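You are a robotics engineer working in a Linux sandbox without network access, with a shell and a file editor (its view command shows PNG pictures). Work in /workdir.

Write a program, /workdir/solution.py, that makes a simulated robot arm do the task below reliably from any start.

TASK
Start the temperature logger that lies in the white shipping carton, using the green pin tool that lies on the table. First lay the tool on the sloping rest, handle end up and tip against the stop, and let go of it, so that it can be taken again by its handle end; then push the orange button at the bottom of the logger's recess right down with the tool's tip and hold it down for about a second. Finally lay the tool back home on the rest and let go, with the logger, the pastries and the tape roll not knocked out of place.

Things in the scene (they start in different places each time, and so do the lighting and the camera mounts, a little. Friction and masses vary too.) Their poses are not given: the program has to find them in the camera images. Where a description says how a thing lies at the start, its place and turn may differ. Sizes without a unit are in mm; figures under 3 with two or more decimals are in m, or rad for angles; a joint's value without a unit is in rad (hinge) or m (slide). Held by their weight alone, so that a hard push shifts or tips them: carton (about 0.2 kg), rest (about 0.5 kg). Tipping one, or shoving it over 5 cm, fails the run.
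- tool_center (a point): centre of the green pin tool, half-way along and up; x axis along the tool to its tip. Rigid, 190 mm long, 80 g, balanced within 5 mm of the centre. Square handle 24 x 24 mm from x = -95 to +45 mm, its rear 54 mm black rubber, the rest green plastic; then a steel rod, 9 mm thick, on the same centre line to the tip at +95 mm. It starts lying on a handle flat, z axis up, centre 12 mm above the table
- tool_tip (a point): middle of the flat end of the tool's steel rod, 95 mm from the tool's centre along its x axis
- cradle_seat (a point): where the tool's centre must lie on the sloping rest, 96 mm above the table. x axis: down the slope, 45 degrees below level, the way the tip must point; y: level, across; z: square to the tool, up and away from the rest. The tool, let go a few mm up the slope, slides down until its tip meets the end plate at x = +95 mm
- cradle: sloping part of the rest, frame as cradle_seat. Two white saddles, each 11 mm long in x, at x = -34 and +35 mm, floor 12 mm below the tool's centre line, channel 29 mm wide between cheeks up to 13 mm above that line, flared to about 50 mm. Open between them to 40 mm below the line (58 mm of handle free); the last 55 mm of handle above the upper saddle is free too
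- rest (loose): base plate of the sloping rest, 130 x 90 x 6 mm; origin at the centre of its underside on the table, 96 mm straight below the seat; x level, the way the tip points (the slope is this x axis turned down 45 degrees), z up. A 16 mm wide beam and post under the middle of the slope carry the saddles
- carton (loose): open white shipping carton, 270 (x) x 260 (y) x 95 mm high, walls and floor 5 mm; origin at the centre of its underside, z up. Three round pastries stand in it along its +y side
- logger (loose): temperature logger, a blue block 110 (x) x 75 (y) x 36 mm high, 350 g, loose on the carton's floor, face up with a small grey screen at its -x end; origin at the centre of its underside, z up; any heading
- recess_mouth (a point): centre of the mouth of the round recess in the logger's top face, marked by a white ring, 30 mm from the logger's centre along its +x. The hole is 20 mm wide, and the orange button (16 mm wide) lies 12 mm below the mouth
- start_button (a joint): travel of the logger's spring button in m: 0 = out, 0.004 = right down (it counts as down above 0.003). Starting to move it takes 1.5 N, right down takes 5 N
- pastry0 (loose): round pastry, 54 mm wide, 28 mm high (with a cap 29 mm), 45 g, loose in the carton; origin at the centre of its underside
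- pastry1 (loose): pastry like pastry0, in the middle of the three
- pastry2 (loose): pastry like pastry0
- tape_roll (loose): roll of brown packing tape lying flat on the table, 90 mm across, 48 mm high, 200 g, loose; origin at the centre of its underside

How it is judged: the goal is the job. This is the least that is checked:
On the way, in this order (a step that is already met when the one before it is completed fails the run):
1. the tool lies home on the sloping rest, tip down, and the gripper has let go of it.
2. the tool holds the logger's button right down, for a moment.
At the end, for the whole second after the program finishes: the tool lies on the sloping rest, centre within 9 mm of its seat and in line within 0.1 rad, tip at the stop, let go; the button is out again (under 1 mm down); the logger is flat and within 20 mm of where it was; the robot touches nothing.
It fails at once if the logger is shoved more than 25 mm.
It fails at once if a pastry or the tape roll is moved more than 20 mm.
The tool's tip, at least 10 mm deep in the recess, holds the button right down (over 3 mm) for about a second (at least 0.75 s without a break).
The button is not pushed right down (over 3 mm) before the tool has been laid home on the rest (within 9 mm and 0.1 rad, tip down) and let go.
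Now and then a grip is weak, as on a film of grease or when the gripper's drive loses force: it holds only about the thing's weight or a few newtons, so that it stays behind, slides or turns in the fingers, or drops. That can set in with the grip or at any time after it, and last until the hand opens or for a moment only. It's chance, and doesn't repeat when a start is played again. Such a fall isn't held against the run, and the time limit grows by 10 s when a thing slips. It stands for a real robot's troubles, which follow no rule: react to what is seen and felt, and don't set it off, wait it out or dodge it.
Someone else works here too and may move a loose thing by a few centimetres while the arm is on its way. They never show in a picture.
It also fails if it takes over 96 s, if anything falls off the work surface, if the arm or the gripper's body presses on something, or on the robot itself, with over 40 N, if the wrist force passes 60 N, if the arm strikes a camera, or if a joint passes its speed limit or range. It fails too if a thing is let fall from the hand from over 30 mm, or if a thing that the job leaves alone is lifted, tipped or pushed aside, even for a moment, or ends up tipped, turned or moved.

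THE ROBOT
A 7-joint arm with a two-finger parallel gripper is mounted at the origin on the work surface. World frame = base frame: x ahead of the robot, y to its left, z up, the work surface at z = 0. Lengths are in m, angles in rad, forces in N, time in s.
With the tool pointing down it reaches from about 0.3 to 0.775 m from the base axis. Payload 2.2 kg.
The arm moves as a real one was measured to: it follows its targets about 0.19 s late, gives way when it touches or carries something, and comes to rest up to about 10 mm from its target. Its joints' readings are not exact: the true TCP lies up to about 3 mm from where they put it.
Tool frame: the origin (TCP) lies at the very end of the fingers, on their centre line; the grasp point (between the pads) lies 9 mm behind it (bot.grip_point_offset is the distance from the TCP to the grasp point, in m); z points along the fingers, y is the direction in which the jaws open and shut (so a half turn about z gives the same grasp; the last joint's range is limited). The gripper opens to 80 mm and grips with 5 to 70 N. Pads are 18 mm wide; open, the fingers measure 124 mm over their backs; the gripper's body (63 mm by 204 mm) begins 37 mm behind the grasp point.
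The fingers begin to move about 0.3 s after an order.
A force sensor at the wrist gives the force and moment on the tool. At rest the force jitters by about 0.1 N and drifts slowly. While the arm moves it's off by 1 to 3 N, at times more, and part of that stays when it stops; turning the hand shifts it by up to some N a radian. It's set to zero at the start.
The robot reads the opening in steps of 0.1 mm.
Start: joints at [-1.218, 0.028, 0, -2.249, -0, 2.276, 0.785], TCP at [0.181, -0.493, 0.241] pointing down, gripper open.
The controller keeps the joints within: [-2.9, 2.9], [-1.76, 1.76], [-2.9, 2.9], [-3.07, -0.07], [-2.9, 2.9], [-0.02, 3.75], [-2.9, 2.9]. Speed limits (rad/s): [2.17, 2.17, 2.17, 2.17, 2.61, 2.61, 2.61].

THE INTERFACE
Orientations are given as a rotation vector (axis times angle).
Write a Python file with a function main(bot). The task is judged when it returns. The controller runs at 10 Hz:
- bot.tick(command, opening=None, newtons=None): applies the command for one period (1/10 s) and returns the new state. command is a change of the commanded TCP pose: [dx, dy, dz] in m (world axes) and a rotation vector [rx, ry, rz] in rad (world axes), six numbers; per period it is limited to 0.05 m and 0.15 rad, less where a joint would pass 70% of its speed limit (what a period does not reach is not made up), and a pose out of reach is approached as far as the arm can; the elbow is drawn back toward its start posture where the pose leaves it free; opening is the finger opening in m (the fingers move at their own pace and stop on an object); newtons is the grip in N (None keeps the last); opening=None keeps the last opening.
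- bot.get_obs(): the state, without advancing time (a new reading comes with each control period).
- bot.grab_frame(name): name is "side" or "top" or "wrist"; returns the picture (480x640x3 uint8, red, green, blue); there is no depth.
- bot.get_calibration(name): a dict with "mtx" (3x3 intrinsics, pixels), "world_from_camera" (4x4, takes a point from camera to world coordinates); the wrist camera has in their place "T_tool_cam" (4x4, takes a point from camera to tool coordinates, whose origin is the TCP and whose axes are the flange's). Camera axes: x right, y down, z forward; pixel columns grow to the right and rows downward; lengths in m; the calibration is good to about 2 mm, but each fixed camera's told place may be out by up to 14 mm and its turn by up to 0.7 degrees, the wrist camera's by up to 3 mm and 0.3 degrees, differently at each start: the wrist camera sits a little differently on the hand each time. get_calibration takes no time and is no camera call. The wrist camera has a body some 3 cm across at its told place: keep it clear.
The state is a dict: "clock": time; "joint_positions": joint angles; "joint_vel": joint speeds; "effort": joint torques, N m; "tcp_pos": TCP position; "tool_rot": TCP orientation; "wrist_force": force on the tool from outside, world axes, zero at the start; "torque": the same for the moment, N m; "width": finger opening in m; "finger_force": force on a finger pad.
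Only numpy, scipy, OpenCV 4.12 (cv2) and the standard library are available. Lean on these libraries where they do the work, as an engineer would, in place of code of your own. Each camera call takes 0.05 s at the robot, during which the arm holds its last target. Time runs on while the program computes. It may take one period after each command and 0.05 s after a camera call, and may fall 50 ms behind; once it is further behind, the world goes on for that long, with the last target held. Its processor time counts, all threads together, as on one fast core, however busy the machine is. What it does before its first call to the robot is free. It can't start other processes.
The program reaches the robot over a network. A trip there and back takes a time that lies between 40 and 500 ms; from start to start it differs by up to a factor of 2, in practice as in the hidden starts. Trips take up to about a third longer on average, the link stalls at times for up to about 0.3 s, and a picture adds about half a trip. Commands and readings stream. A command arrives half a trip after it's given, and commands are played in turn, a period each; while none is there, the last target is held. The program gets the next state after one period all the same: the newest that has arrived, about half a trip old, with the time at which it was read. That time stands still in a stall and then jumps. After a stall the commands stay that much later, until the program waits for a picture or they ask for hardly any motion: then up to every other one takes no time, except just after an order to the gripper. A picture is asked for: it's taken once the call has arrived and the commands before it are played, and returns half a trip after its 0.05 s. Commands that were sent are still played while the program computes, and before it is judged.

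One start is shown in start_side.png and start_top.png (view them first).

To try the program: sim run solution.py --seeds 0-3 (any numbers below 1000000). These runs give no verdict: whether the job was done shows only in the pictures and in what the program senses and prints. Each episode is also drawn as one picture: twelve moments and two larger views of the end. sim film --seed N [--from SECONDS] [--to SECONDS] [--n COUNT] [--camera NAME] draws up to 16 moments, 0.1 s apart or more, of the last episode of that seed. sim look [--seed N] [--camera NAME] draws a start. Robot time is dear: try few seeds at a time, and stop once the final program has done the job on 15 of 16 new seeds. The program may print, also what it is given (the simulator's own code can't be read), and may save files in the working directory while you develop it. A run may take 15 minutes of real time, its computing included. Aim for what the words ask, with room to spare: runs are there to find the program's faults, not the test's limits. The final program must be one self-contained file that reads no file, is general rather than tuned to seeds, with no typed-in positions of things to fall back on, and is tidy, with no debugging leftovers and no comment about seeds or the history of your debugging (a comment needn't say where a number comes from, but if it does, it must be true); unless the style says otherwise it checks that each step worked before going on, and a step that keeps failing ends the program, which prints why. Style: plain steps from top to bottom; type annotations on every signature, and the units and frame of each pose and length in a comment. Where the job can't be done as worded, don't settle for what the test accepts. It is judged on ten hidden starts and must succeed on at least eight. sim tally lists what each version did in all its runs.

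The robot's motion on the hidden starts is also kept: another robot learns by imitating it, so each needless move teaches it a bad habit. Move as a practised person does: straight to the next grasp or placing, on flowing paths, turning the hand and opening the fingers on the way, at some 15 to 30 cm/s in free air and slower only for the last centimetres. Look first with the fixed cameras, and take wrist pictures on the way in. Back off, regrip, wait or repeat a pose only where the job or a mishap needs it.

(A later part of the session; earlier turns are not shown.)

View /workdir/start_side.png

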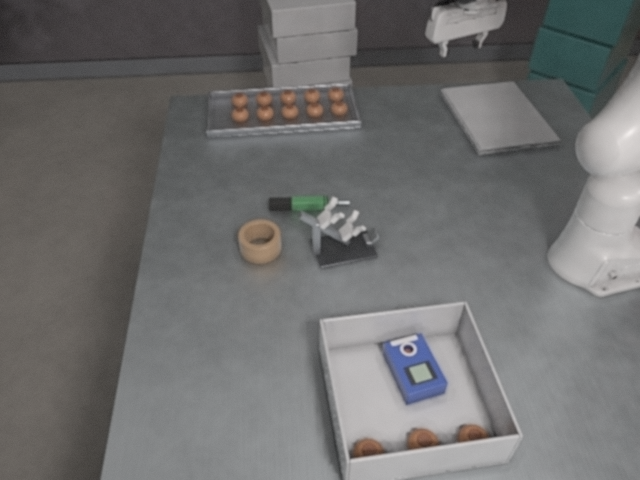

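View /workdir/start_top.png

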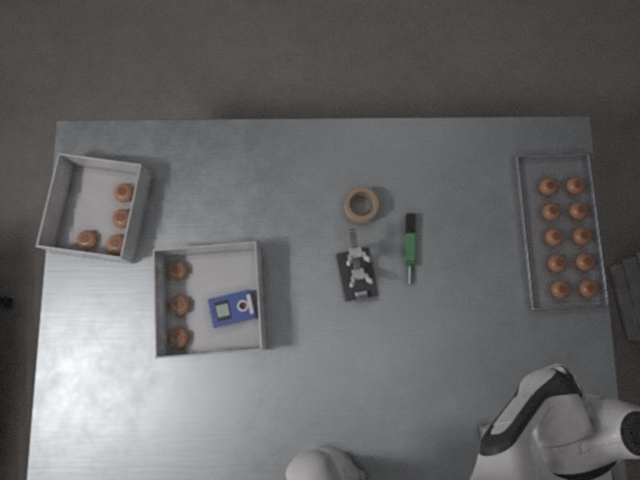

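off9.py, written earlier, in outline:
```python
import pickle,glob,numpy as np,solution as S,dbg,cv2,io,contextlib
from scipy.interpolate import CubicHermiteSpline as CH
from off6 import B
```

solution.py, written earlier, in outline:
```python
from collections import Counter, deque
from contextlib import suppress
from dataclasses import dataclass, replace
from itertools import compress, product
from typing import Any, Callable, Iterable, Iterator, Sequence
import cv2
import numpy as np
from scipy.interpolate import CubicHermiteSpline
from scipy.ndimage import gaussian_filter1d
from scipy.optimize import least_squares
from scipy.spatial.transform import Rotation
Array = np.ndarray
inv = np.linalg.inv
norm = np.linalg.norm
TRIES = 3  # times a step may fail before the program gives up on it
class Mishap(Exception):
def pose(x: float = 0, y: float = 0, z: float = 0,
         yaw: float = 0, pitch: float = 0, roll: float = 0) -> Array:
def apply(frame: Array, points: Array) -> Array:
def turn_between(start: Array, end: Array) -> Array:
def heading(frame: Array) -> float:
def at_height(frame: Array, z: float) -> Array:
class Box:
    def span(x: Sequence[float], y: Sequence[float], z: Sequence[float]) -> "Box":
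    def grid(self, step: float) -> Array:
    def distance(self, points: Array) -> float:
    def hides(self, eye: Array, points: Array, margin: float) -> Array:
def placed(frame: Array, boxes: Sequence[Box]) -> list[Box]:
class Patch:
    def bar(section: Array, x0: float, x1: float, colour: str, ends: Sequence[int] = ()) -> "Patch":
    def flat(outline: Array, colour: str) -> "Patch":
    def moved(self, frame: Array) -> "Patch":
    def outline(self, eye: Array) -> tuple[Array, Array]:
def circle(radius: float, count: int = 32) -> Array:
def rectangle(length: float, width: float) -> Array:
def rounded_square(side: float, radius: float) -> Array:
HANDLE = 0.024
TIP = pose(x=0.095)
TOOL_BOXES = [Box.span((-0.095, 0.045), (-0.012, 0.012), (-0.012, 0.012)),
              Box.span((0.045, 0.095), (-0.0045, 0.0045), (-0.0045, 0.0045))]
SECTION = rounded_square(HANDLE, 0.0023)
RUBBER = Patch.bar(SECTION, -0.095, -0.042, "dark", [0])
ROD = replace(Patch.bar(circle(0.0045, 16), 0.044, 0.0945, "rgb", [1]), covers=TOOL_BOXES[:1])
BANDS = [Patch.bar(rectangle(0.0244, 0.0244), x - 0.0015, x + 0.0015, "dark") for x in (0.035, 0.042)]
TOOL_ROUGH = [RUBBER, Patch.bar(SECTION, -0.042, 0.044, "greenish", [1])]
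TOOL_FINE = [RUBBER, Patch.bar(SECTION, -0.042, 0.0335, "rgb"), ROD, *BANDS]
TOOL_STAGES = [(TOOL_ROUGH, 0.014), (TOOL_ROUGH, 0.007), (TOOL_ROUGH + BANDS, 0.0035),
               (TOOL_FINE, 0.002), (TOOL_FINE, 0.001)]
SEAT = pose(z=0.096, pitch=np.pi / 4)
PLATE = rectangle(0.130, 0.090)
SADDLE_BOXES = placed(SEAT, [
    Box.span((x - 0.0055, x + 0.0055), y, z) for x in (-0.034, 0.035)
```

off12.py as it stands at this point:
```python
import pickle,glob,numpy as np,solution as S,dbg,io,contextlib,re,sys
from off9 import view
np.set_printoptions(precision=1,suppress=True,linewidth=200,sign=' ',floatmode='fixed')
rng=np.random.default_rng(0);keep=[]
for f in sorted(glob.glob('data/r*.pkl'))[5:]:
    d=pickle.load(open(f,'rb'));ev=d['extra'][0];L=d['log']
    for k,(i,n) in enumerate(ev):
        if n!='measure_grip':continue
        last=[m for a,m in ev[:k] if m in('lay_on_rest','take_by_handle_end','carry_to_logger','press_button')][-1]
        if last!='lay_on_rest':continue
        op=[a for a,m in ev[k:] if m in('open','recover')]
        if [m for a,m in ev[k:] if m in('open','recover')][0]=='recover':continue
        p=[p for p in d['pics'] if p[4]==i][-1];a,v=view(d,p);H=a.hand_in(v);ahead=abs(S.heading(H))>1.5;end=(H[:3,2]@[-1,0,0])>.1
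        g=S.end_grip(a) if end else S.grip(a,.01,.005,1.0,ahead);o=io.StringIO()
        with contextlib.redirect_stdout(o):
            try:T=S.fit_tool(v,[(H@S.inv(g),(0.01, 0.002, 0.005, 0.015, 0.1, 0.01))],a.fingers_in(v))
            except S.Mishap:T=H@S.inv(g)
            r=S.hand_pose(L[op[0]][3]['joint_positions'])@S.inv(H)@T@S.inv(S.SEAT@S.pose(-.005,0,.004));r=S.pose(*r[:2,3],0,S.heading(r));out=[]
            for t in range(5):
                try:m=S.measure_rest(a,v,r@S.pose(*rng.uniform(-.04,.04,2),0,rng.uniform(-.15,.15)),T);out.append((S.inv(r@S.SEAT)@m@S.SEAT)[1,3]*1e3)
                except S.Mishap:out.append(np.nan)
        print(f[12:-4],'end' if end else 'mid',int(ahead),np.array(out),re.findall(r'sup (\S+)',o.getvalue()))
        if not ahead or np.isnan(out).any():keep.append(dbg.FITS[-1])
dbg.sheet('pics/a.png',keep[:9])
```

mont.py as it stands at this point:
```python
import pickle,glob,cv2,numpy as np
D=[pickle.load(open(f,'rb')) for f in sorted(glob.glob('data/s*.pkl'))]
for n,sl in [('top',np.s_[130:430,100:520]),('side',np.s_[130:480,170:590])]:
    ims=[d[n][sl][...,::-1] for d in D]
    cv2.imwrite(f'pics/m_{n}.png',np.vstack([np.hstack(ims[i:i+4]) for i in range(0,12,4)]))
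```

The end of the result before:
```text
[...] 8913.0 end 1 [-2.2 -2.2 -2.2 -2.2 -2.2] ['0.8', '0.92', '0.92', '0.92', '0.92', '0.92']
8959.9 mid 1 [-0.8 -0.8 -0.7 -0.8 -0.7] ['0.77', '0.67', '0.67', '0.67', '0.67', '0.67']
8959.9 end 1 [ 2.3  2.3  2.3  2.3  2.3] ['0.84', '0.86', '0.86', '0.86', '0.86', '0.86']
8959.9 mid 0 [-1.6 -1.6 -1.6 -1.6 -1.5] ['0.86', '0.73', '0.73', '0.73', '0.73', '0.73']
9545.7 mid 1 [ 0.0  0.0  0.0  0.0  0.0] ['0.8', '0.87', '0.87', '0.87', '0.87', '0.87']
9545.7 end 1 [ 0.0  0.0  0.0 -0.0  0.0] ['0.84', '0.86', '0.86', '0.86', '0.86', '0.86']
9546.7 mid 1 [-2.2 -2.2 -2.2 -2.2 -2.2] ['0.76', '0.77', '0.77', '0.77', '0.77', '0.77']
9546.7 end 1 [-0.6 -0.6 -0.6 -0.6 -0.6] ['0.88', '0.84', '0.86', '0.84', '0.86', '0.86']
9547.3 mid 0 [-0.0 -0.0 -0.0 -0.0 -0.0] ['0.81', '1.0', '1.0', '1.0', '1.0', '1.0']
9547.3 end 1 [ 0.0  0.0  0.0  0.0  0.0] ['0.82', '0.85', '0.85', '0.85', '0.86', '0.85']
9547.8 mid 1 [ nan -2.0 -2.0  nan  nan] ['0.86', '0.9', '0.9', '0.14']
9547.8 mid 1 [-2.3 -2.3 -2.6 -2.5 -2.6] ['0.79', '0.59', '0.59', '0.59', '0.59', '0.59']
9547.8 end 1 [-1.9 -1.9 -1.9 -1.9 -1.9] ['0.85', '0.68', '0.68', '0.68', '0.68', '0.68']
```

```bash
cd /workdir && cat > off13.py <<'E'
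import pickle,glob,numpy as np,solution as S,cv2
from off9 import view
from solution import *
def scores(view,grid,headings,ignore,mode):
    step = grid[0, 1, 0] - grid[0, 0, 0]
    level = np.where(ignore, np.nan, np.log(view.plan("light", grid)))
    slopes = np.nan_to_num([cv2.Sobel(level, -1, 1, 0), cv2.Sobel(level, -1, 0, 1)]) / 8
    slopes /= np.hypot(*slopes) + 0.05
    darkest = cv2.erode(np.nan_to_num(level, nan=9), np.ones((5, 5)))
    ref=np.nanmedian(level) if mode==0 else np.nanpercentile(level,75) if mode==1 else np.maximum(np.nanmedian(level),cv2.blur(np.nan_to_num(level,nan=np.nanmedian(level)),(41,41))) if mode==2 else 99
    slopes *= np.clip((ref - darkest) / 0.4, 0, 1)
    size = int(0.085 / step);A=[]
    for yaw in headings:
        plate = np.zeros((2 * size + 1, 2 * size + 1), np.float32)
        corners = PLATE @ pose(yaw=yaw)[:2, :2].T / step + size
        cv2.fillConvexPoly(plate, np.round(corners * 16).astype(np.int32), 1, shift=4)
        A.append(-sum(cv2.filter2D(slope, -1, cv2.Sobel(plate, -1, *axis), borderType=cv2.BORDER_CONSTANT) for slope, axis in zip(slopes, [(1, 0), (0, 1)])) * step / (8 * 0.44))
    A=np.max(A,0);b=grid.reshape(-1,3)[A.argmax()];far=norm(grid-b,axis=2)>.02
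    return f'{A.max():.2f}/{A[far].max():.2f} ({b[0]*1e3:.0f},{b[1]*1e3:.0f})'
orig=S.spot_rest;LOG=[]
def sr(*a):
    LOG.append(' | '.join(scores(*a,m) for m in range(4)));return orig(*a)
S.spot_rest=sr
if __name__=='__main__':
    src=open('off12.py').read().replace('range(5)','range(1)').replace("re.findall(r'sup (\\S+)',o.getvalue())","LOG[-1]")
    exec(src)
    for f in sorted(glob.glob('data/r*.pkl'))[-4:]+sorted(glob.glob('data/s*.pkl')):
        d=pickle.load(open(f,'rb'))
        im,c=(d['pics'][0][1],d['cal']['top']) if 'pics' in d else (d['top'],d['top_cal'])
        class A:look_fixed=staticmethod(lambda n:View.of(im,c['mtx'],c['world_from_camera']))
        S.survey(A);print(LOG[-1])
E
python off13.py
```

```text
8761.5 mid 1 [-1.7] 0.36/0.26 (444,-170) | 0.36/0.29 (444,-170) | 0.36/0.27 (444,-170) | 0.36/0.32 (444,-170)
8761.5 end 1 [-1.9] 0.32/0.25 (445,-176) | 0.32/0.25 (445,-176) | 0.32/0.25 (445,-176) | 0.33/0.25 (445,-176)
8764.0 mid 1 [ 0.8] 0.40/0.30 (554,-91) | 0.41/0.33 (554,-91) | 0.41/0.30 (554,-91) | 0.41/0.33 (554,-91)
8764.0 mid 1 [ 1.1] 0.48/0.36 (559,-92) | 0.55/0.45 (559,-92) | 0.54/0.43 (559,-92) | 0.56/0.47 (559,-92)
8764.0 mid 1 [ 0.7] 0.53/0.39 (558,-94) | 0.56/0.42 (558,-90) | 0.53/0.39 (558,-94) | 0.56/0.43 (558,-90)
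8764.0 end 1 [-1.1] 0.32/0.26 (562,-97) | 0.32/0.27 (562,-97) | 0.32/0.26 (562,-97) | 0.32/0.28 (562,-97)
8764.4 mid 0 [-0.2] 0.35/0.23 (462,-167) | 0.35/0.23 (462,-167) | 0.35/0.23 (462,-167) | 0.35/0.23 (462,-167)
8764.4 end 1 [-4.5] 0.33/0.25 (459,-183) | 0.33/0.25 (459,-183) | 0.33/0.25 (459,-183) | 0.33/0.25 (459,-183)
8764.4 end 1 [-3.0] 0.36/0.26 (464,-181) | 0.36/0.27 (464,-181) | 0.36/0.27 (464,-181) | 0.36/0.28 (464,-181)
8765.1 mid 0 [-0.2] 0.31/0.20 (424,-92) | 0.31/0.20 (424,-92) | 0.31/0.20 (424,-92) | 0.31/0.21 (424,-92)
8765.1 end 1 [-4.3] 0.32/0.24 (425,-104) | 0.32/0.24 (425,-104) | 0.32/0.24 (425,-104) | 0.32/0.24 (425,-104)
8765.1 end 1 [-2.6] 0.33/0.23 (430,-103) | 0.35/0.23 (430,-103) | 0.34/0.23 (430,-103) | 0.35/0.26 (430,-103)
8909.4 mid 1 [ 2.6] 0.37/0.23 (477,-55) | 0.38/0.24 (477,-55) | 0.38/0.23 (477,-55) | 0.39/0.30 (477,-55)
8909.4 end 1 [-0.2] 0.33/0.25 (479,-62) | 0.33/0.27 (479,-62) | 0.33/0.25 (479,-62) | 0.33/0.27 (479,-62)
8909.6 mid 1 [ 0.1] 0.37/0.24 (579,-11) | 0.38/0.24 (579,-11) | 0.37/0.24 (579,-11) | 0.38/0.25 (579,-11)
8909.6 end 1 [-1.1] 0.31/0.20 (584,-17) | 0.32/0.21 (584,-17) | 0.32/0.21 (584,-17) | 0.32/0.24 (584,-17)
8913.0 mid 1 [ 0.5] 0.44/0.27 (660,-86) | 0.44/0.27 (660,-86) | 0.44/0.27 (660,-86) | 0.44/0.26 (660,-86)
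8913.0 end 1 [-2.2] 0.38/0.25 (664,-92) | 0.38/0.25 (664,-92) | 0.38/0.25 (664,-92) | 0.38/0.27 (664,-92)
8959.9 mid 1 [-0.7] 0.48/0.36 (390,-167) | 0.49/0.37 (390,-167) | 0.48/0.36 (390,-167) | 0.50/0.37 (386,-167)
8959.9 end 1 [ 2.5] 0.29/0.26 (379,-169) | 0.29/0.27 (379,-169) | 0.29/0.27 (379,-169) | 0.30/0.27 (379,-169)
8959.9 mid 0 [-1.6] 0.34/0.23 (409,-174) | 0.34/0.23 (409,-174) | 0.34/0.23 (409,-174) | 0.34/0.25 (409,-174)
9545.7 mid 1 [ 0.0] 0.42/0.27 (533,-98) | 0.43/0.27 (533,-98) | 0.42/0.27 (533,-98) | 0.43/0.29 (533,-98)
9545.7 end 1 [ 0.0] 0.33/0.24 (537,-103) | 0.33/0.24 (537,-103) | 0.33/0.24 (537,-103) | 0.34/0.25 (537,-103)
9546.7 mid 1 [-2.2] 0.44/0.30 (386,-166) | 0.50/0.35 (386,-166) | 0.48/0.34 (386,-166) | 0.52/0.36 (386,-166)
9546.7 end 1 [-0.6] 0.33/0.25 (397,-176) | 0.33/0.25 (397,-176) | 0.33/0.25 (397,-176) | 0.33/0.25 (397,-176)
9547.3 mid 0 [-0.0] 0.32/0.22 (645,-175) | 0.32/0.22 (645,-175) | 0.32/0.22 (645,-175) | 0.32/0.22 (645,-175)
9547.3 end 1 [ 0.0] 0.34/0.24 (642,-187) | 0.34/0.25 (642,-187) | 0.34/0.24 (642,-187) | 0.34/0.26 (642,-187)
9547.8 mid 1 [ nan] 0.21/0.18 (394,-121) | 0.34/0.25 (406,-145) | 0.26/0.21 (406,-145) | 0.34/0.26 (406,-145)
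9547.8 mid 1 [-3.3] 0.47/0.35 (406,-146) | 0.58/0.40 (406,-146) | 0.50/0.36 (406,-146) | 0.60/0.40 (406,-146)
9547.8 end 1 [-1.9] 0.30/0.23 (406,-154) | 0.33/0.24 (410,-154) | 0.34/0.24 (410,-154) | 0.35/0.24 (410,-154)
0.66/0.44 (550,-90) | 0.65/0.46 (550,-90) | 0.66/0.44 (550,-90) | 0.65/0.48 (550,-90)
0.59/0.48 (395,-170) | 0.58/0.49 (395,-170) | 0.59/0.48 (395,-170) | 0.57/0.50 (395,-170)
0.65/0.45 (640,-165) | 0.65/0.46 (635,-165) | 0.65/0.45 (640,-165) | 0.65/0.49 (635,-165)
0.64/0.49 (410,-135) | 0.64/0.50 (410,-135) | 0.64/0.49 (410,-135) | 0.64/0.50 (410,-135)
0.61/0.44 (450,-165) | 0.60/0.46 (450,-165) | 0.61/0.44 (450,-165) | 0.60/0.47 (450,-165)
0.60/0.44 (410,-70) | 0.60/0.45 (410,-70) | 0.60/0.44 (410,-70) | 0.60/0.47 (410,-70)
0.58/0.49 (610,-85) | 0.58/0.50 (610,-85) | 0.58/0.49 (610,-85) | 0.59/0.59 (520,380)
0.64/0.55 (560,-100) | 0.63/0.57 (560,-100) | 0.64/0.55 (560,-100) | 0.62/0.58 (560,-100)
0.59/0.52 (575,-10) | 0.58/0.54 (575,-10) | 0.59/0.52 (575,-10) | 0.57/0.50 (565,-5)
0.65/0.52 (480,-55) | 0.64/0.53 (480,-55) | 0.65/0.52 (480,-55) | 0.63/0.53 (480,-55)
0.69/0.49 (485,-55) | 0.69/0.49 (485,-55) | 0.69/0.49 (485,-55) | 0.69/0.51 (485,-55)
0.65/0.53 (665,-95) | 0.65/0.54 (665,-95) | 0.65/0.53 (665,-95) | 0.64/0.56 (665,-95)
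0.59/0.48 (395,-170) | 0.58/0.49 (395,-170) | 0.59/0.48 (395,-170) | 0.57/0.50 (395,-170)
0.66/0.48 (620,-20) | 0.66/0.50 (620,-20) | 0.66/0.48 (620,-20) | 0.66/0.52 (620,-20)
0.54/0.40 (455,-165) | 0.56/0.41 (455,-165) | 0.55/0.40 (455,-165) | 0.56/0.42 (455,-165)
0.70/0.52 (535,-35) | 0.70/0.53 (535,-35) | 0.70/0.52 (535,-35) | 0.69/0.55 (535,-35)
```

```bash
cd /workdir && sed -i 's/axis=2)>.02/axis=2)>.08/; s/{A\[far\].max():.2f}/{A[far].max():.2f}@{grid[far][A[far].argmax()][:2].round(2)}/' off13.py && python off13.py | tail -16 | cut -d'|' -f1,2
```

```text
0.66/0.35@[ 0.7 -0.0] (550,-90) | 0.65/0.37@[ 0.7 -0.0] (550,-90) 
0.59/0.30@[ 0.3 -0.2] (395,-170) | 0.58/0.39@[ 0.6  0.4] (395,-170) 
0.65/0.35@[ 0.6 -0.4] (640,-165) | 0.65/0.37@[ 0.6 -0.4] (635,-165) 
0.64/0.35@[ 0.4  0.3] (410,-135) | 0.64/0.38@[ 0.8 -0.1] (410,-135) 
0.61/0.34@[ 0.5  0.3] (450,-165) | 0.60/0.37@[ 0.5  0.3] (450,-165) 
0.60/0.37@[ 0.6  0.3] (410,-70) | 0.60/0.41@[ 0.6  0.3] (410,-70) 
0.58/0.32@[ 0.5  0.4] (610,-85) | 0.58/0.38@[ 0.7  0.4] (610,-85) 
0.64/0.32@[ 0.6  0.3] (560,-100) | 0.63/0.33@[ 0.6  0.3] (560,-100) 
0.59/0.26@[ 0.5 -0.0] (575,-10) | 0.58/0.28@[ 0.7 -0.0] (575,-10) 
0.65/0.34@[ 0.5  0.4] (480,-55) | 0.64/0.36@[ 0.5  0.4] (480,-55) 
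0.69/0.24@[ 0.5 -0.3] (485,-55) | 0.69/0.29@[ 0.4  0.4] (485,-55) 
0.65/0.36@[ 0.4  0.3] (665,-95) | 0.65/0.37@[ 0.4  0.3] (665,-95) 
0.59/0.30@[ 0.3 -0.2] (395,-170) | 0.58/0.39@[ 0.6  0.4] (395,-170) 
0.66/0.36@[ 0.6  0.4] (620,-20) | 0.66/0.37@[ 0.6  0.4] (620,-20) 
0.54/0.32@[ 0.6 -0.2] (455,-165) | 0.56/0.37@[ 0.6 -0.2] (455,-165) 
0.70/0.30@[ 0.4 -0.4] (535,-35) | 0.70/0.32@[ 0.6  0.3] (535,-35)
```

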